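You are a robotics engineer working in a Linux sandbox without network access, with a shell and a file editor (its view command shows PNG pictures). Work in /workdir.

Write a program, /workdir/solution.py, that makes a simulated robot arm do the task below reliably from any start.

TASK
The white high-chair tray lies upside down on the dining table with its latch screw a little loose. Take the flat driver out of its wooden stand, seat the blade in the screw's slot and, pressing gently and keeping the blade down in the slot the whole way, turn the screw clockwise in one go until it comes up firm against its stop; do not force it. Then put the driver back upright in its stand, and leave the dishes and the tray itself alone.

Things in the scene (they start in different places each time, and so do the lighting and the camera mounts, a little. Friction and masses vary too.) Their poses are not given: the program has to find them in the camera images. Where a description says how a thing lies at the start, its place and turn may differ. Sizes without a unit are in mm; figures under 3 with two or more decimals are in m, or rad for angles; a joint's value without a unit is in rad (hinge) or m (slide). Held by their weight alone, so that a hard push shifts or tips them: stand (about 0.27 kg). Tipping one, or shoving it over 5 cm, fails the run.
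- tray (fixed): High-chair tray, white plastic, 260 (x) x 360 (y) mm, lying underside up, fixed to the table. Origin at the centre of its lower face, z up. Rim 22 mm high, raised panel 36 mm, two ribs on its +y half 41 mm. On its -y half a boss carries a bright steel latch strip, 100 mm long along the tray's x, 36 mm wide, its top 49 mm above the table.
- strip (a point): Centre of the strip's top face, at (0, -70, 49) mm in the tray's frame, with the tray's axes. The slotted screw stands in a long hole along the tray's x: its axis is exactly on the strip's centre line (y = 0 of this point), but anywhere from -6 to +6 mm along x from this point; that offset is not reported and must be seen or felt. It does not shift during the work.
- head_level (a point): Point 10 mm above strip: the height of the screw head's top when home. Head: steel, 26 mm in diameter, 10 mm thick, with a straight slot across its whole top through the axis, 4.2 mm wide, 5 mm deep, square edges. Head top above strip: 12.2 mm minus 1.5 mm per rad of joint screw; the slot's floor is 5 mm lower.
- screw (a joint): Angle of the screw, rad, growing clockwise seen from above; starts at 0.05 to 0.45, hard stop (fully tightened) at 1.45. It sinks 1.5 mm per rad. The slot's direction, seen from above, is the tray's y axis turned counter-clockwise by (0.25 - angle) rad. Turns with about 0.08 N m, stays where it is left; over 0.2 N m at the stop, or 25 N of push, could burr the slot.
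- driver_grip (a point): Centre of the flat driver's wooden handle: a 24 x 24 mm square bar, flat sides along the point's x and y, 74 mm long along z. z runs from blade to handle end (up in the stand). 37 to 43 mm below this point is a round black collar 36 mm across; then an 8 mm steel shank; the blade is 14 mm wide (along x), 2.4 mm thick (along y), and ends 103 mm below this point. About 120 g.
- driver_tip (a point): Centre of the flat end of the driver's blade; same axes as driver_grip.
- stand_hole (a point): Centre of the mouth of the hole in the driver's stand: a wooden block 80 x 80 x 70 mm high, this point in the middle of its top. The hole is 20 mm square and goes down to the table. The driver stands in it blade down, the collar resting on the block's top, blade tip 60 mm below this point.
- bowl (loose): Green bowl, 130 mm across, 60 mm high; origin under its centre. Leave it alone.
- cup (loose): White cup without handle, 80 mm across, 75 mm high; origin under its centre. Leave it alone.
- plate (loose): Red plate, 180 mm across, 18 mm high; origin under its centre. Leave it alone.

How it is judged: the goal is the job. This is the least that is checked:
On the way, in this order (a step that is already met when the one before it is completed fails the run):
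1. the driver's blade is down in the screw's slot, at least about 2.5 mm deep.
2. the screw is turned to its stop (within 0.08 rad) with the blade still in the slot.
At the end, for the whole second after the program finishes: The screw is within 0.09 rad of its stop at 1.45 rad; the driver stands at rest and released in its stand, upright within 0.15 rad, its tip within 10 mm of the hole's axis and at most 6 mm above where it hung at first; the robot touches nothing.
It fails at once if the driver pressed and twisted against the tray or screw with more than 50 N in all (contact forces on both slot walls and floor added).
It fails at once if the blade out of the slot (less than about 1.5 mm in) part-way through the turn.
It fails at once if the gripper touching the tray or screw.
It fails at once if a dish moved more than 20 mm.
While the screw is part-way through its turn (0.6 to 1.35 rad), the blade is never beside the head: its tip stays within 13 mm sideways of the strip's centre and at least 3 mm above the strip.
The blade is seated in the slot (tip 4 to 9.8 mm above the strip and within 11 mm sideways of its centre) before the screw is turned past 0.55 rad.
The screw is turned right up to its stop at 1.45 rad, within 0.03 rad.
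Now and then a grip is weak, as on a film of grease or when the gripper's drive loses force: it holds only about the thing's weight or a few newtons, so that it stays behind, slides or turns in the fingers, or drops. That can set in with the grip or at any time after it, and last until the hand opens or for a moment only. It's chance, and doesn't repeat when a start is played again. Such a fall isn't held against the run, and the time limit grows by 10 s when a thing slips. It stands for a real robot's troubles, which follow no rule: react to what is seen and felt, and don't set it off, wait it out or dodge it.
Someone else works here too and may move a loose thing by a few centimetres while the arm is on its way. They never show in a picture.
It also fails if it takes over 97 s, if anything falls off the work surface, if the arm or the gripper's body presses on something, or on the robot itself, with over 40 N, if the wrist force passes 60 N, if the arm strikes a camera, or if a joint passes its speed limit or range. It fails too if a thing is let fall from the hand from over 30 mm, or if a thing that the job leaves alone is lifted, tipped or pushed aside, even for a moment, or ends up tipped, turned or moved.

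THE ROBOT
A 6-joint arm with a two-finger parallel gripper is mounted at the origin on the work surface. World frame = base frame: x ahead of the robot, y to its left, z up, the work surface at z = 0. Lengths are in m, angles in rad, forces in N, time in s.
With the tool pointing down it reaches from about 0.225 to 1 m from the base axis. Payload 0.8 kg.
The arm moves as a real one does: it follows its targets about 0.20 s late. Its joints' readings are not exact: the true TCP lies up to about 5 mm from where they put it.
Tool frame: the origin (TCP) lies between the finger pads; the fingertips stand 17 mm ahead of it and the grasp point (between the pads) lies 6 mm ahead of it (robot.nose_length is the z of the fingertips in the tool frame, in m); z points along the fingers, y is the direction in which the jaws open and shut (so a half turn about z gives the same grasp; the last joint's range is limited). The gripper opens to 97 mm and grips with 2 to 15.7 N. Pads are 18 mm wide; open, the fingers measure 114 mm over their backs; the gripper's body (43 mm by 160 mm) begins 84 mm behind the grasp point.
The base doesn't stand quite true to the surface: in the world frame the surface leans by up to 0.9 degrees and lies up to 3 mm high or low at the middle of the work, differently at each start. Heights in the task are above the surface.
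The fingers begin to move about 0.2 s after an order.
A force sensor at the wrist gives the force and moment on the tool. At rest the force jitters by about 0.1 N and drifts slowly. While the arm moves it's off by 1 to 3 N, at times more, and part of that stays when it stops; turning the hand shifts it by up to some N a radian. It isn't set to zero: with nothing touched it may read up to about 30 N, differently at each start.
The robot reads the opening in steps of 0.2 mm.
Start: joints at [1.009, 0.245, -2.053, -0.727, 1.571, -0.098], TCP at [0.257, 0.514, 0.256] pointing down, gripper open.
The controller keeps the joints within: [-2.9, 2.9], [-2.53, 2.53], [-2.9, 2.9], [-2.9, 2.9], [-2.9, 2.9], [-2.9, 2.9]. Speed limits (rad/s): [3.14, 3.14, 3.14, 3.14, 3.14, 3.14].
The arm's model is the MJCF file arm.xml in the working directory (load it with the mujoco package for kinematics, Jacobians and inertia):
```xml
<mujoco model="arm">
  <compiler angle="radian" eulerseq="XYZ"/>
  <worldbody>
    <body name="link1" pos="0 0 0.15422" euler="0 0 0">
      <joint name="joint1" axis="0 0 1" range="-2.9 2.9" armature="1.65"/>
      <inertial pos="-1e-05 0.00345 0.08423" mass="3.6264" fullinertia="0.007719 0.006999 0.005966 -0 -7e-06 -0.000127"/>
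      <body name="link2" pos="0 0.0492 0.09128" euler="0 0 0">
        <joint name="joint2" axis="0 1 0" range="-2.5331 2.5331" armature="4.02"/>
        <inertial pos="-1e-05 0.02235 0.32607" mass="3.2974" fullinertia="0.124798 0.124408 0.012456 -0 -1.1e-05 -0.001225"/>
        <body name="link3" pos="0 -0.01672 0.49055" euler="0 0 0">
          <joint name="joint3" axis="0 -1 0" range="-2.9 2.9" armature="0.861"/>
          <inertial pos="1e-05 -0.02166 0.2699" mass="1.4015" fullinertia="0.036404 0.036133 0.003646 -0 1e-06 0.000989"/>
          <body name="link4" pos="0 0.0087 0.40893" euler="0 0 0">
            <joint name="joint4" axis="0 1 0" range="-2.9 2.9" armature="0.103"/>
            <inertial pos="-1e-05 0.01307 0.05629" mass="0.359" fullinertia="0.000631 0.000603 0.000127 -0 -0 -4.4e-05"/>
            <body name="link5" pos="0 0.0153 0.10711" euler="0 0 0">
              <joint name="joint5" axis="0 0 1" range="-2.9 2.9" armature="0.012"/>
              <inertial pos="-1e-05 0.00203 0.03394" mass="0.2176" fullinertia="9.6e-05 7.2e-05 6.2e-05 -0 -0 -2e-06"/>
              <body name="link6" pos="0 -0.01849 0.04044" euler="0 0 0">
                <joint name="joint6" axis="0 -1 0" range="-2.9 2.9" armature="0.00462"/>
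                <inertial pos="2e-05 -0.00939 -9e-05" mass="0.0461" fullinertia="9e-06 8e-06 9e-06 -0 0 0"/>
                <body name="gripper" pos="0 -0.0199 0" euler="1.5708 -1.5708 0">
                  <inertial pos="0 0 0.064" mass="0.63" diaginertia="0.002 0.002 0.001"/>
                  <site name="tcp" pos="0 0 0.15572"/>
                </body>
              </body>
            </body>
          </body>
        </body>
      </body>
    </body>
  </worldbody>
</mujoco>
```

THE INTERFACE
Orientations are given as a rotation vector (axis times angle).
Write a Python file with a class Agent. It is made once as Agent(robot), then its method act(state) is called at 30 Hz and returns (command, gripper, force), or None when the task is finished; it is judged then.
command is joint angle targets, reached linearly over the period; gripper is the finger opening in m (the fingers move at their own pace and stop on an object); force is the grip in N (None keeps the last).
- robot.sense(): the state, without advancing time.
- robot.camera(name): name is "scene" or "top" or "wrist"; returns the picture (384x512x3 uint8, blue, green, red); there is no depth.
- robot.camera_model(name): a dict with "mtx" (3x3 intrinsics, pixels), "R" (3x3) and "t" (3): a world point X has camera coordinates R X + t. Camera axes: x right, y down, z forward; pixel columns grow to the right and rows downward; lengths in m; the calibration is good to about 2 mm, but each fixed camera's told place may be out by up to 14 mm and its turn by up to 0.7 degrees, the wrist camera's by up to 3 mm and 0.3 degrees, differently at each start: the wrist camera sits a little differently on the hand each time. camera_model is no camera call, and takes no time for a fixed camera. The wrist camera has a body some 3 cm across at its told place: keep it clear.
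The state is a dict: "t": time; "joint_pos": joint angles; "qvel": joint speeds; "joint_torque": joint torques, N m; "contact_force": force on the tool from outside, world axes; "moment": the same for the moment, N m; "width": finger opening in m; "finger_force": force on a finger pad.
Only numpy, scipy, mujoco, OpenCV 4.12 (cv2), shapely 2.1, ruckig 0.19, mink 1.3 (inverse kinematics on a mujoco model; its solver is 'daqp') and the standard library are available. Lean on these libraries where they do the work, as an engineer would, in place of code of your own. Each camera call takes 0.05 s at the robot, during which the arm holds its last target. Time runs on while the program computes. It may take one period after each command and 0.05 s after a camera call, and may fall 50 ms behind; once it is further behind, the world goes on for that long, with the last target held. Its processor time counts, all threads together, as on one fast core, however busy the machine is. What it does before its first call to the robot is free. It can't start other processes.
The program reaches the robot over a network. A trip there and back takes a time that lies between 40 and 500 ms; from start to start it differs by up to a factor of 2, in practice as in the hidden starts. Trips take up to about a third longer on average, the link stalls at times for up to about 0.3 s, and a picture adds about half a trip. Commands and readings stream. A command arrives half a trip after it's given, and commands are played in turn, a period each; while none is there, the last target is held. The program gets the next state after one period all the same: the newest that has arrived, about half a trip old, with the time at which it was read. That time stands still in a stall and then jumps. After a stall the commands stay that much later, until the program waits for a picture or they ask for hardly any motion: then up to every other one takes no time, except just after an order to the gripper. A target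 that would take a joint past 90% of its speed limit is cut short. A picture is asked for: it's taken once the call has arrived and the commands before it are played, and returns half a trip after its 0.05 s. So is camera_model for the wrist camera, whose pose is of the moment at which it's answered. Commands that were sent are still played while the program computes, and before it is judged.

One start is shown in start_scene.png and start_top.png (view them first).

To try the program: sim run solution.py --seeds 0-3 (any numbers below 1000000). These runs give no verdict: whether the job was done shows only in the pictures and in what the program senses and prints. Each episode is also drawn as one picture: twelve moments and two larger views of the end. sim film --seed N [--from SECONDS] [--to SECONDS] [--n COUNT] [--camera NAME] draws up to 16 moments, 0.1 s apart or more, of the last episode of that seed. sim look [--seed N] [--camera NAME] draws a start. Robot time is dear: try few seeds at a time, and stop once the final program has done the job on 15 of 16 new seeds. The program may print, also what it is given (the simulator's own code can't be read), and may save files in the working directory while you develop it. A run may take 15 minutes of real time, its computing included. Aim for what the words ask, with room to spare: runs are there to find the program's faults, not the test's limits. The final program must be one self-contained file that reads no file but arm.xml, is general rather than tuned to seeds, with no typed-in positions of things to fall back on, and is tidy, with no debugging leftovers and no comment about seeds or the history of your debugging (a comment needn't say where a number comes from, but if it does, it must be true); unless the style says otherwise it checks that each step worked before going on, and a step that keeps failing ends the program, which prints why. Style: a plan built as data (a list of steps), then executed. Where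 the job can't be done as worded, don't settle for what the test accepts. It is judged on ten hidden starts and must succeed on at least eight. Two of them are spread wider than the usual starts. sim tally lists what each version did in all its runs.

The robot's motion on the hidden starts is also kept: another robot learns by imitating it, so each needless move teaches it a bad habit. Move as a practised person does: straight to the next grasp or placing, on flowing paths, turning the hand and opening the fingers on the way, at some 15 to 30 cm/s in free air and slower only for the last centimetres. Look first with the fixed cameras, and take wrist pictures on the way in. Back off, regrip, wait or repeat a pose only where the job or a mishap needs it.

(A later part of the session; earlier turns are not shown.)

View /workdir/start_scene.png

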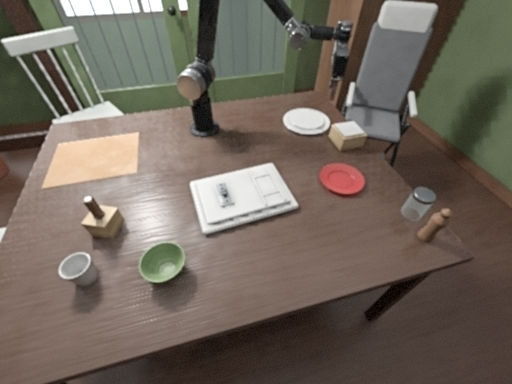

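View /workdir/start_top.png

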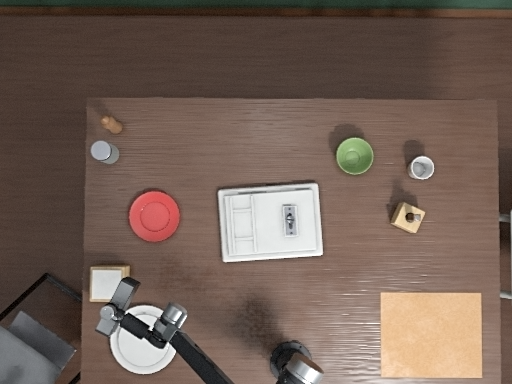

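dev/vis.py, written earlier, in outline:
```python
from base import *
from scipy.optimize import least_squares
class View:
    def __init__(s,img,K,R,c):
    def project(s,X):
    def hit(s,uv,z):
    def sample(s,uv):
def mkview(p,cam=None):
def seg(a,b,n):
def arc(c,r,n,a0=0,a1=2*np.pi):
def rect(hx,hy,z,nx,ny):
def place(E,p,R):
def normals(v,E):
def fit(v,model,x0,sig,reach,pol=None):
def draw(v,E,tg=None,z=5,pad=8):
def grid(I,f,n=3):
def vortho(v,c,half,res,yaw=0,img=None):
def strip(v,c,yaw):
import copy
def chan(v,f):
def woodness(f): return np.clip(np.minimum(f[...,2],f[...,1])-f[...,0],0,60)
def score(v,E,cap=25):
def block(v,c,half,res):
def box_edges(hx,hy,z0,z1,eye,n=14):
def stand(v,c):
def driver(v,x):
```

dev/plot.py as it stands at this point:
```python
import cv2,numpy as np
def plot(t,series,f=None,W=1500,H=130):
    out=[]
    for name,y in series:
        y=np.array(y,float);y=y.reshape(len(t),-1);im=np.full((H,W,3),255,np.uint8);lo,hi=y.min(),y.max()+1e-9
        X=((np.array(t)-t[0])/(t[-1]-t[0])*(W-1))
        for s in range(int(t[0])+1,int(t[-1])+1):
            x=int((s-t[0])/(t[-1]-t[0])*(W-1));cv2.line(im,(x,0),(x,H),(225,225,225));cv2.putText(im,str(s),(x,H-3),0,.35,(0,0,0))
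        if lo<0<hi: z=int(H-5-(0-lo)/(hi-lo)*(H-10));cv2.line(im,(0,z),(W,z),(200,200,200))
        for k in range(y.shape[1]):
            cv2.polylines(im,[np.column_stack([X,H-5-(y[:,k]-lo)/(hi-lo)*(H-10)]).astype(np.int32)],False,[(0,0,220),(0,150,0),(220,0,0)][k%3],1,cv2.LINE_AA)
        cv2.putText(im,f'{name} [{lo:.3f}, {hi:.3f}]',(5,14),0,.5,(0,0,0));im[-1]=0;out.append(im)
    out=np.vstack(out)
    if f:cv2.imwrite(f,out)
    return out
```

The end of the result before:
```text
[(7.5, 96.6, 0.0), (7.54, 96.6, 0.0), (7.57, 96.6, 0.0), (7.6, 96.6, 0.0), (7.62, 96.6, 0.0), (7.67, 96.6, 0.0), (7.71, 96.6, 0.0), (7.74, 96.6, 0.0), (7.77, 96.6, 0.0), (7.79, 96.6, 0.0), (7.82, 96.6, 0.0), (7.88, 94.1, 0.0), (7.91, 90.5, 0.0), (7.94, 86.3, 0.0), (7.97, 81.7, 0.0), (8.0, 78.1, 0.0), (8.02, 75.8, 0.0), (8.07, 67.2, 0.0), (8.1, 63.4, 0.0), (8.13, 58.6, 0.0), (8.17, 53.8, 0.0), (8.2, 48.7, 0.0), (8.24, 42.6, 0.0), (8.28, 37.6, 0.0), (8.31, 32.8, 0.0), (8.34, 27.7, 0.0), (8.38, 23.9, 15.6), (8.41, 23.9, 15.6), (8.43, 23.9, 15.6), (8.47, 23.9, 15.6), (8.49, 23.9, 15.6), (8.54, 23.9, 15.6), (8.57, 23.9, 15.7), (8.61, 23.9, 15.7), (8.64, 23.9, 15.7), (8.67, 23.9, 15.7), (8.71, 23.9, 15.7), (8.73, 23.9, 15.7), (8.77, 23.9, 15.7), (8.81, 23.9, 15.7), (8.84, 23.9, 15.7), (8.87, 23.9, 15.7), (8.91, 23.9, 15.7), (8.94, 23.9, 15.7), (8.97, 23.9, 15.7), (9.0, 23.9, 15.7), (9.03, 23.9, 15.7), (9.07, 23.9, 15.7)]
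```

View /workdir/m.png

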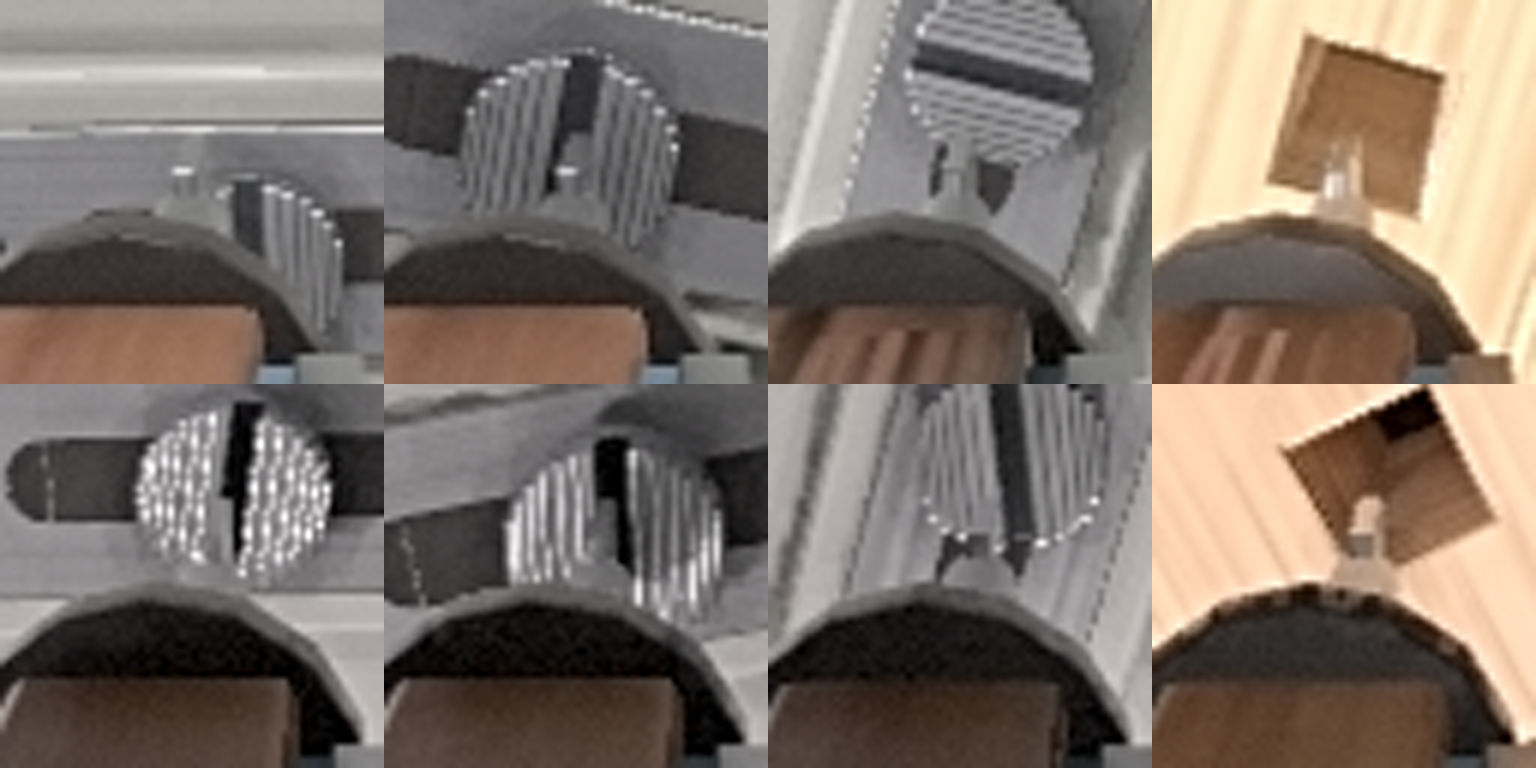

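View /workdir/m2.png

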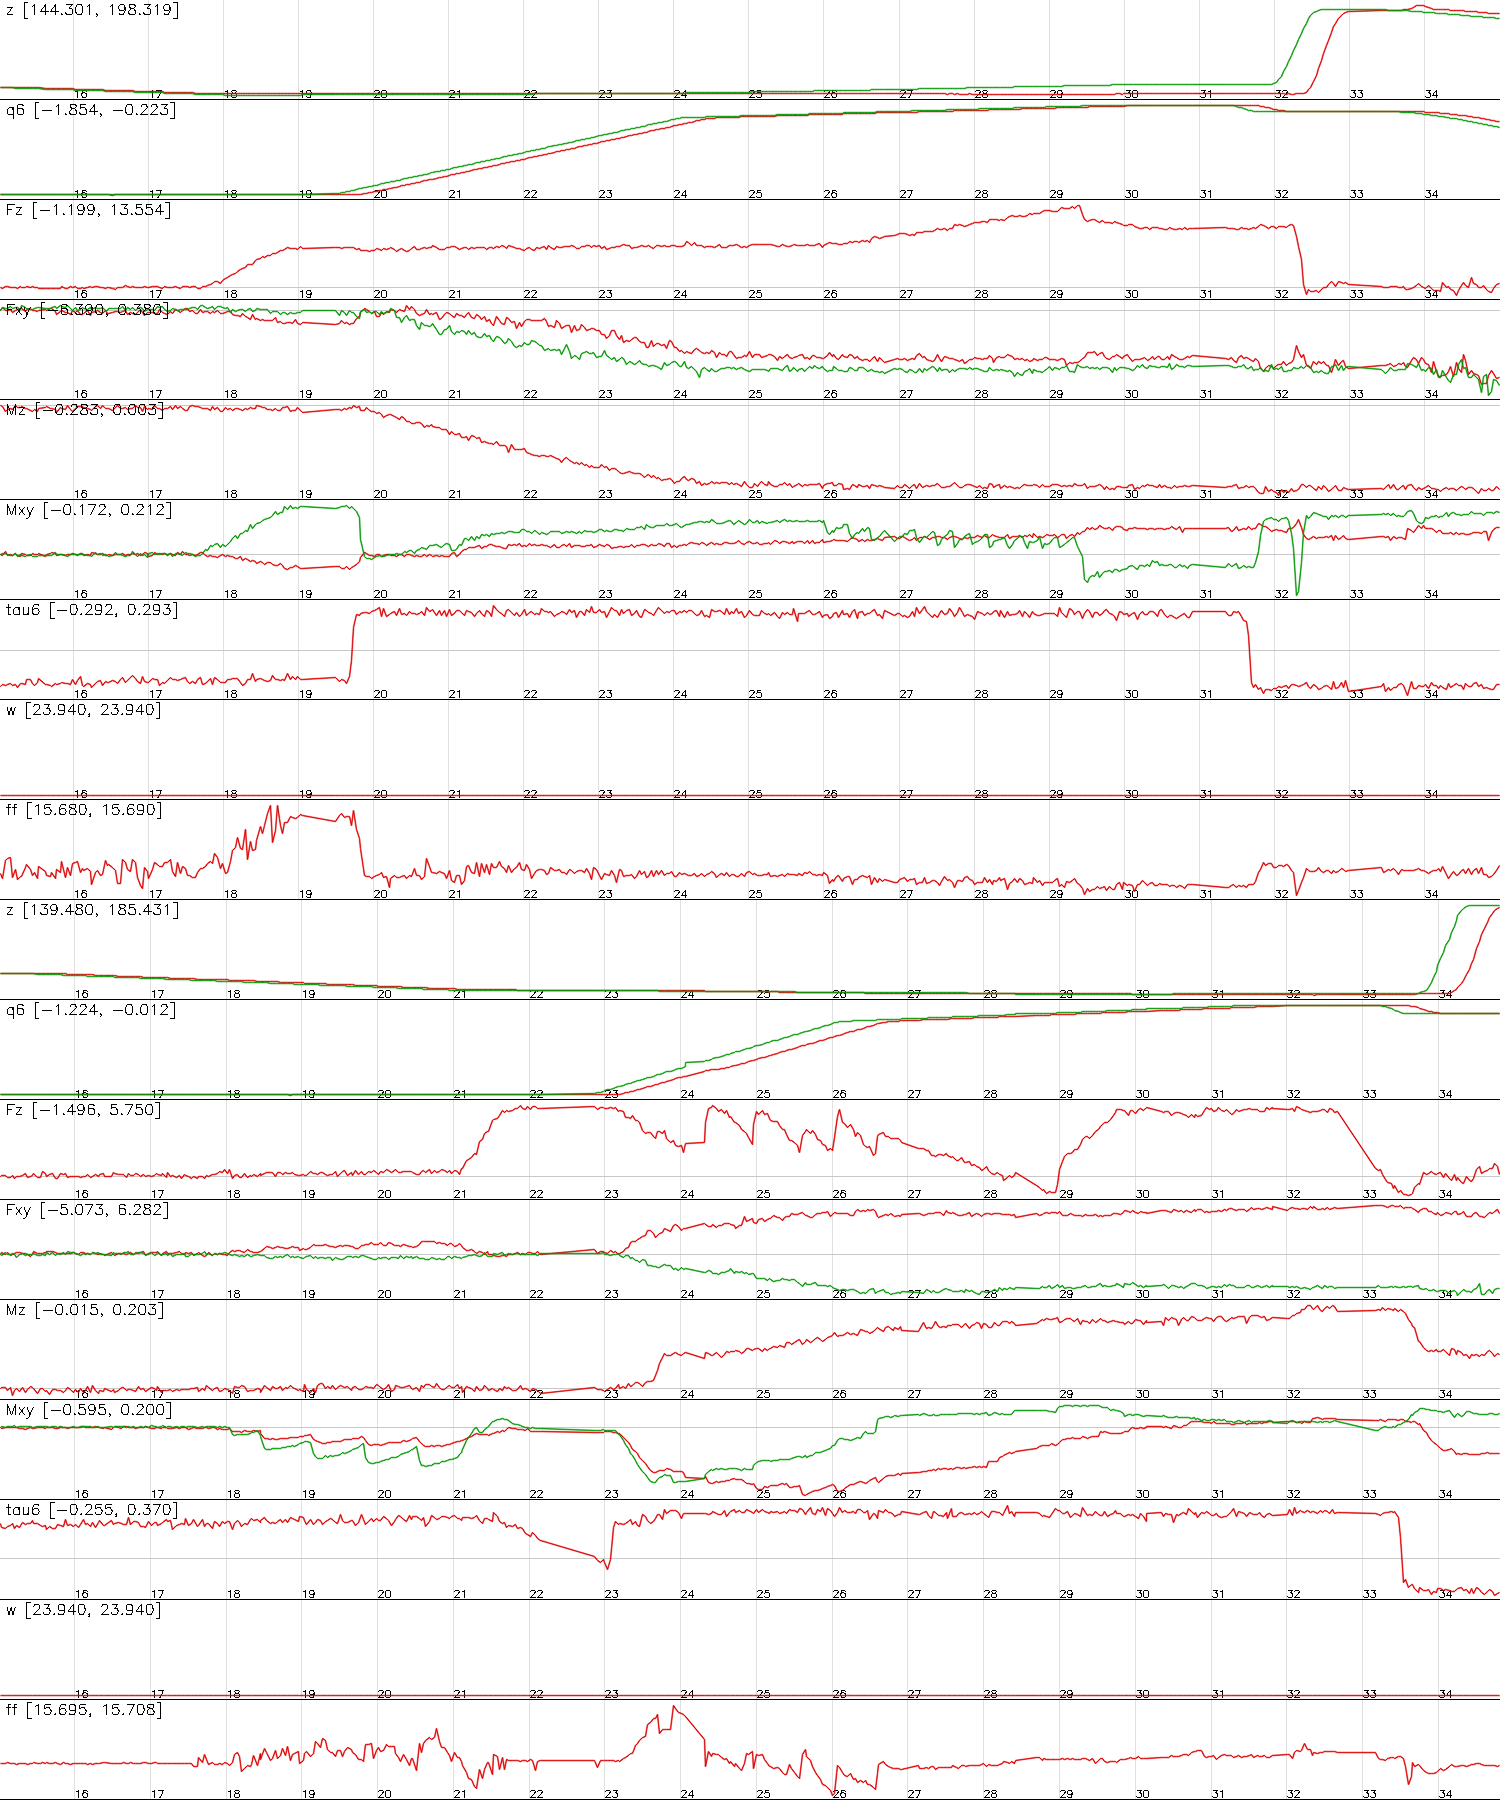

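```bash
cd /workdir; cat > dev/a7.py <<'E'
import sys;sys.path.insert(0,'dev')
from vis import *;from plot import plot;import pickle,glob
A=Arm();I=[];O=[]
for f,t1 in zip(sorted(glob.glob('data/ex2*')),(31.8,33.5)):
    D=pickle.load(open(f,'rb'))
    L=[l for l in D['log'] if 15<l[0]['t']<t1];t=[l[0]['t'] for l in L]
    P=np.array([A.fk(l[0]['joint_pos'])[0] for l in L]);Q=np.array([A.fk(l[1])[0] for l in L]);F=np.array([l[0]['contact_force'] for l in L])
    q=np.array([l[0]['joint_pos'] for l in L]);c=np.array([l[1] for l in L]);T=np.array([l[0]['joint_torque'] for l in L])
    O.append(plot(t,[('z',np.c_[P[:,2],Q[:,2]]*1e3),('xy err',(P-Q)[:,:2]*1e3),('Fz',F[:,2]-F[0,2])]+[(f'q{k+1}',np.c_[q[:,k],c[:,k]]*1e3) for k in(1,2,3)]+[(f'T{k+1}',T[:,k]) for k in(1,2,3)],H=100))
cv2.imwrite('m2.png',np.vstack(O))
E
python dev/a7.py
```

View /workdir/m2.png

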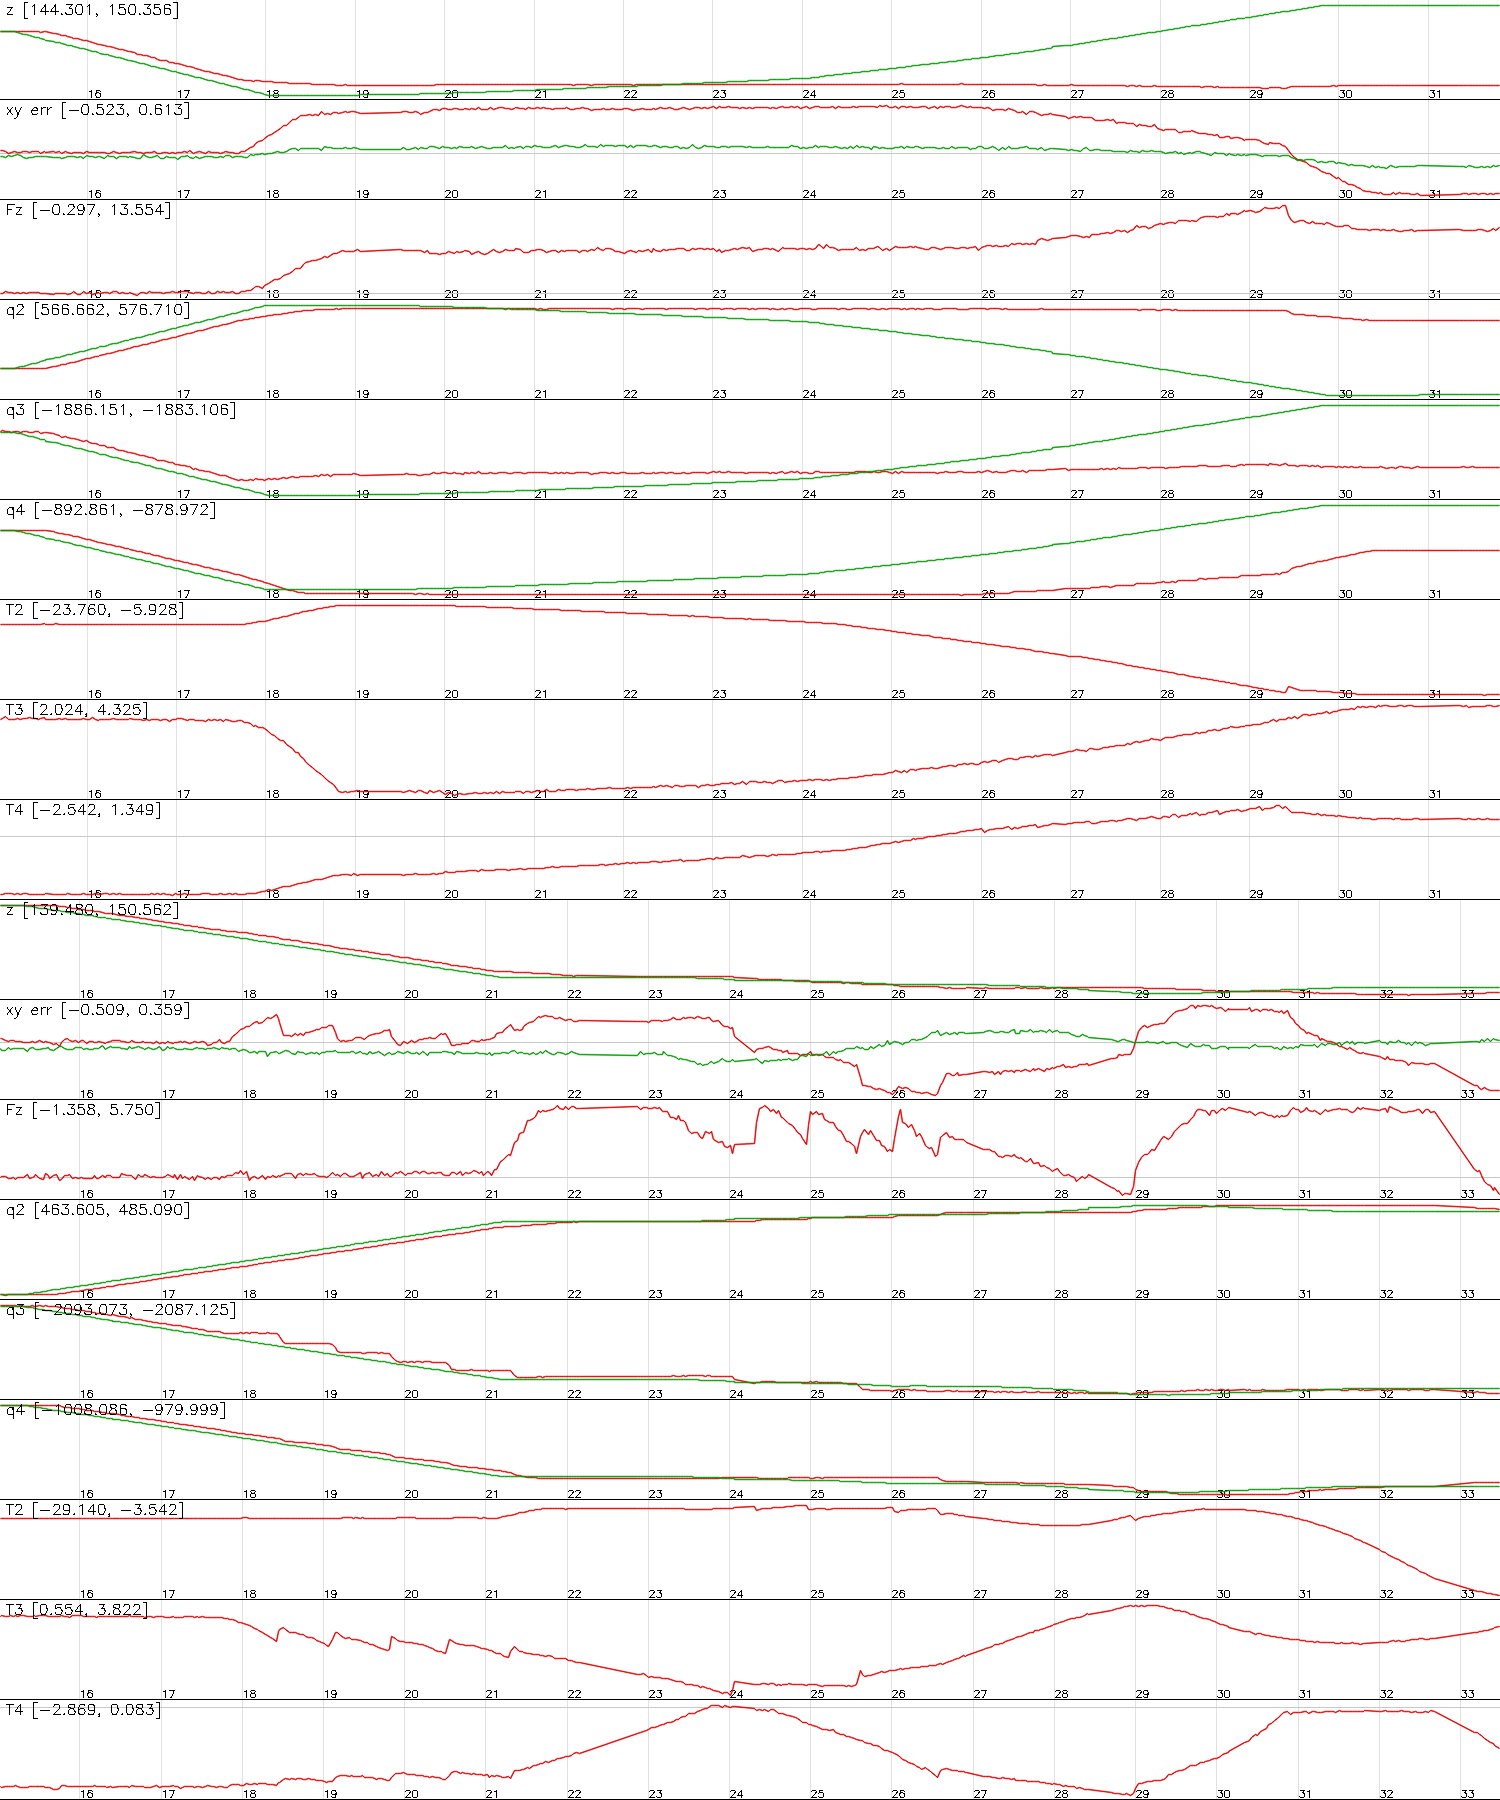

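```bash
cd /workdir; cat > dev/a8.py <<'E'
import sys;sys.path.insert(0,'dev')
from vis import *;import pickle,glob
np.set_printoptions(precision=2,suppress=True,linewidth=170)
A=Arm();I=[];J=[]
for f,e in zip(sorted(glob.glob('data/ex2*')),([-.00284,-.002,0],[-.00345,.00042,0])):
    D=pickle.load(open(f,'rb'))
    for p in D['pics']:
        if p['name'] not in('closed','hover','after','back'): continue
        v=mkview(p);P,R=A.fk(p['st']['joint_pos']);v=View(p['img'],v.K,R.T@v.R,R.T@(v.c-P)-e)
        def pose(x): 
            Q=Rot.from_rotvec([x[4],x[3],0]).as_matrix();return x[:3],Q@np.diag([1,-1,-1.])
        def m(x): return place(np.vstack([arc((0,0,.142),x[5],24,-2,2),arc((0,0,.06),.0178,24,-1.4,.8),seg((.012,-.009,.066),(.012,.009,.066),8)]),*pose(x))
        x,q,tg=fit(v,m,[0,0,.087,0,0,.01],[.002,.002,.002,.01,.005,.0005],[6,3,2,1.5]);print(p['name'],x*1e3,q)
        B=place(np.vstack([box_edges(.007,.0012,0,.014,np.array([.07,-.02,.22]),3),seg((0,.004,.016),(0,.004,.03),3),seg((0,-.004,.016),(0,-.004,.03),3)]),*pose(x))
        Hh=place(box_edges(.012,.012,.066,.14,np.array([.07,-.02,.22]),10),*pose(x))
        if p['name'] in('hover','back'): I.append(draw(v,np.vstack([m(x),B,Hh]),tg));J.append(draw(v,B))
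grid(I+J,'m.png',4)
E
python dev/a8.py
```

View /workdir/m.png

```text
closed [ -2.96   0.08  89.47 -13.31   0.2   10.17] 0.875
hover [ -3.4   -1.83  88.2  -26.34  14.2   10.14] 0.6785714285714286
after [ -2.78   0.21  87.69 -19.31   1.05  10.33] 0.8214285714285714
back [-2.88 -0.04 90.44 -7.78  0.79 10.28] 0.9285714285714286
closed [ 0.04  0.29 87.74 -4.86  4.38  9.9 ] 0.9642857142857143
hover [-1.73 -0.78 90.47 -2.11  7.06 10.58] 0.7857142857142857
after [-1.3  -0.59 88.21 -0.75  7.9  10.1 ] 0.7857142857142857
back [ 0.94  0.38 86.75  5.07  5.25  9.9 ] 1.0
```

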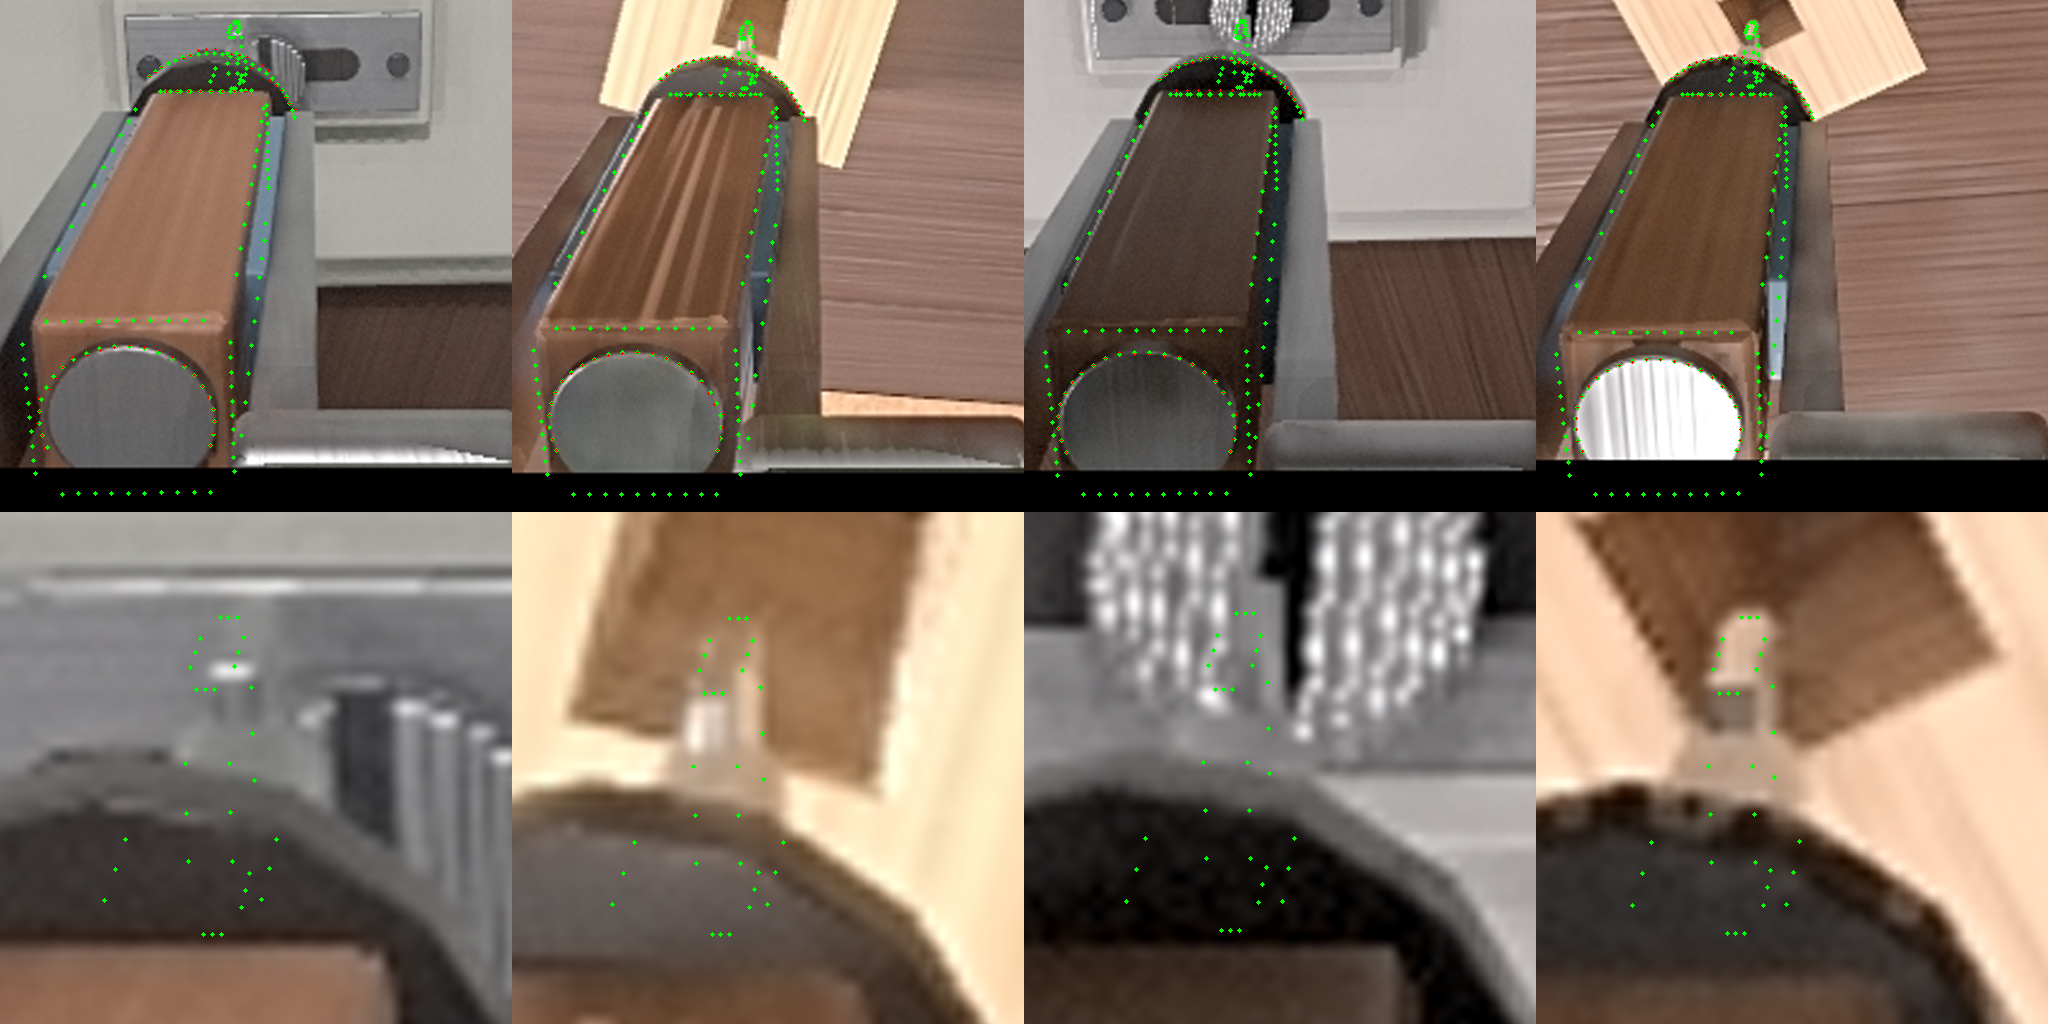

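```bash
cd /workdir; cat > dev/a9.py <<'E'
import sys;sys.path.insert(0,'dev')
from vis import *;from plot import plot;import pickle,glob
A=Arm();O=[]
for f in sorted(glob.glob('data/ex2*')):
    D=pickle.load(open(f,'rb'));L=D['log'];t=np.array([l[0]['t'] for l in L])
    R=np.array([A.fk(l[0]['joint_pos'])[1] for l in L]);ps=np.arctan2(R[:,1,0],R[:,0,0]);X=np.c_[ps*0+1,np.cos(ps),np.sin(ps)]
    W=np.array([np.r_[l[0]['contact_force'],l[0]['moment']] for l in L]);k=(t>10.5)&(t<16.5)
    c=np.linalg.lstsq(X[k],W[k],rcond=None)[0];print(c.round(3));E=W-X@c
    O.append(plot(t,[('psi',ps),('Fxy',E[:,:2]),('Fz',E[:,2]),('Mxy',E[:,3:5]),('Mz',E[:,5])],H=150))
cv2.imwrite('m2.png',np.vstack(O))
E
python dev/a9.py
```

View /workdir/m2.png

```text
[[-4.6400e-01 -1.3241e+01 -9.1460e+00 -1.0200e-01  1.0000e-03 -7.5000e-02]
 [-1.9790e+00 -4.0200e+00  2.0400e-01  2.9000e-02  1.3600e-01 -2.0700e-01]
 [ 4.5750e+00 -1.5450e+00  7.5000e-01 -7.9000e-02  2.1000e-02 -6.2000e-02]]
[[  7.284  13.134 -29.783   0.367  -0.265  -0.045]
 [  6.692  -0.758  -1.235  -0.199  -0.123  -0.048]
 [ -1.555   5.484  -0.833   0.165  -0.202  -0.122]]
```

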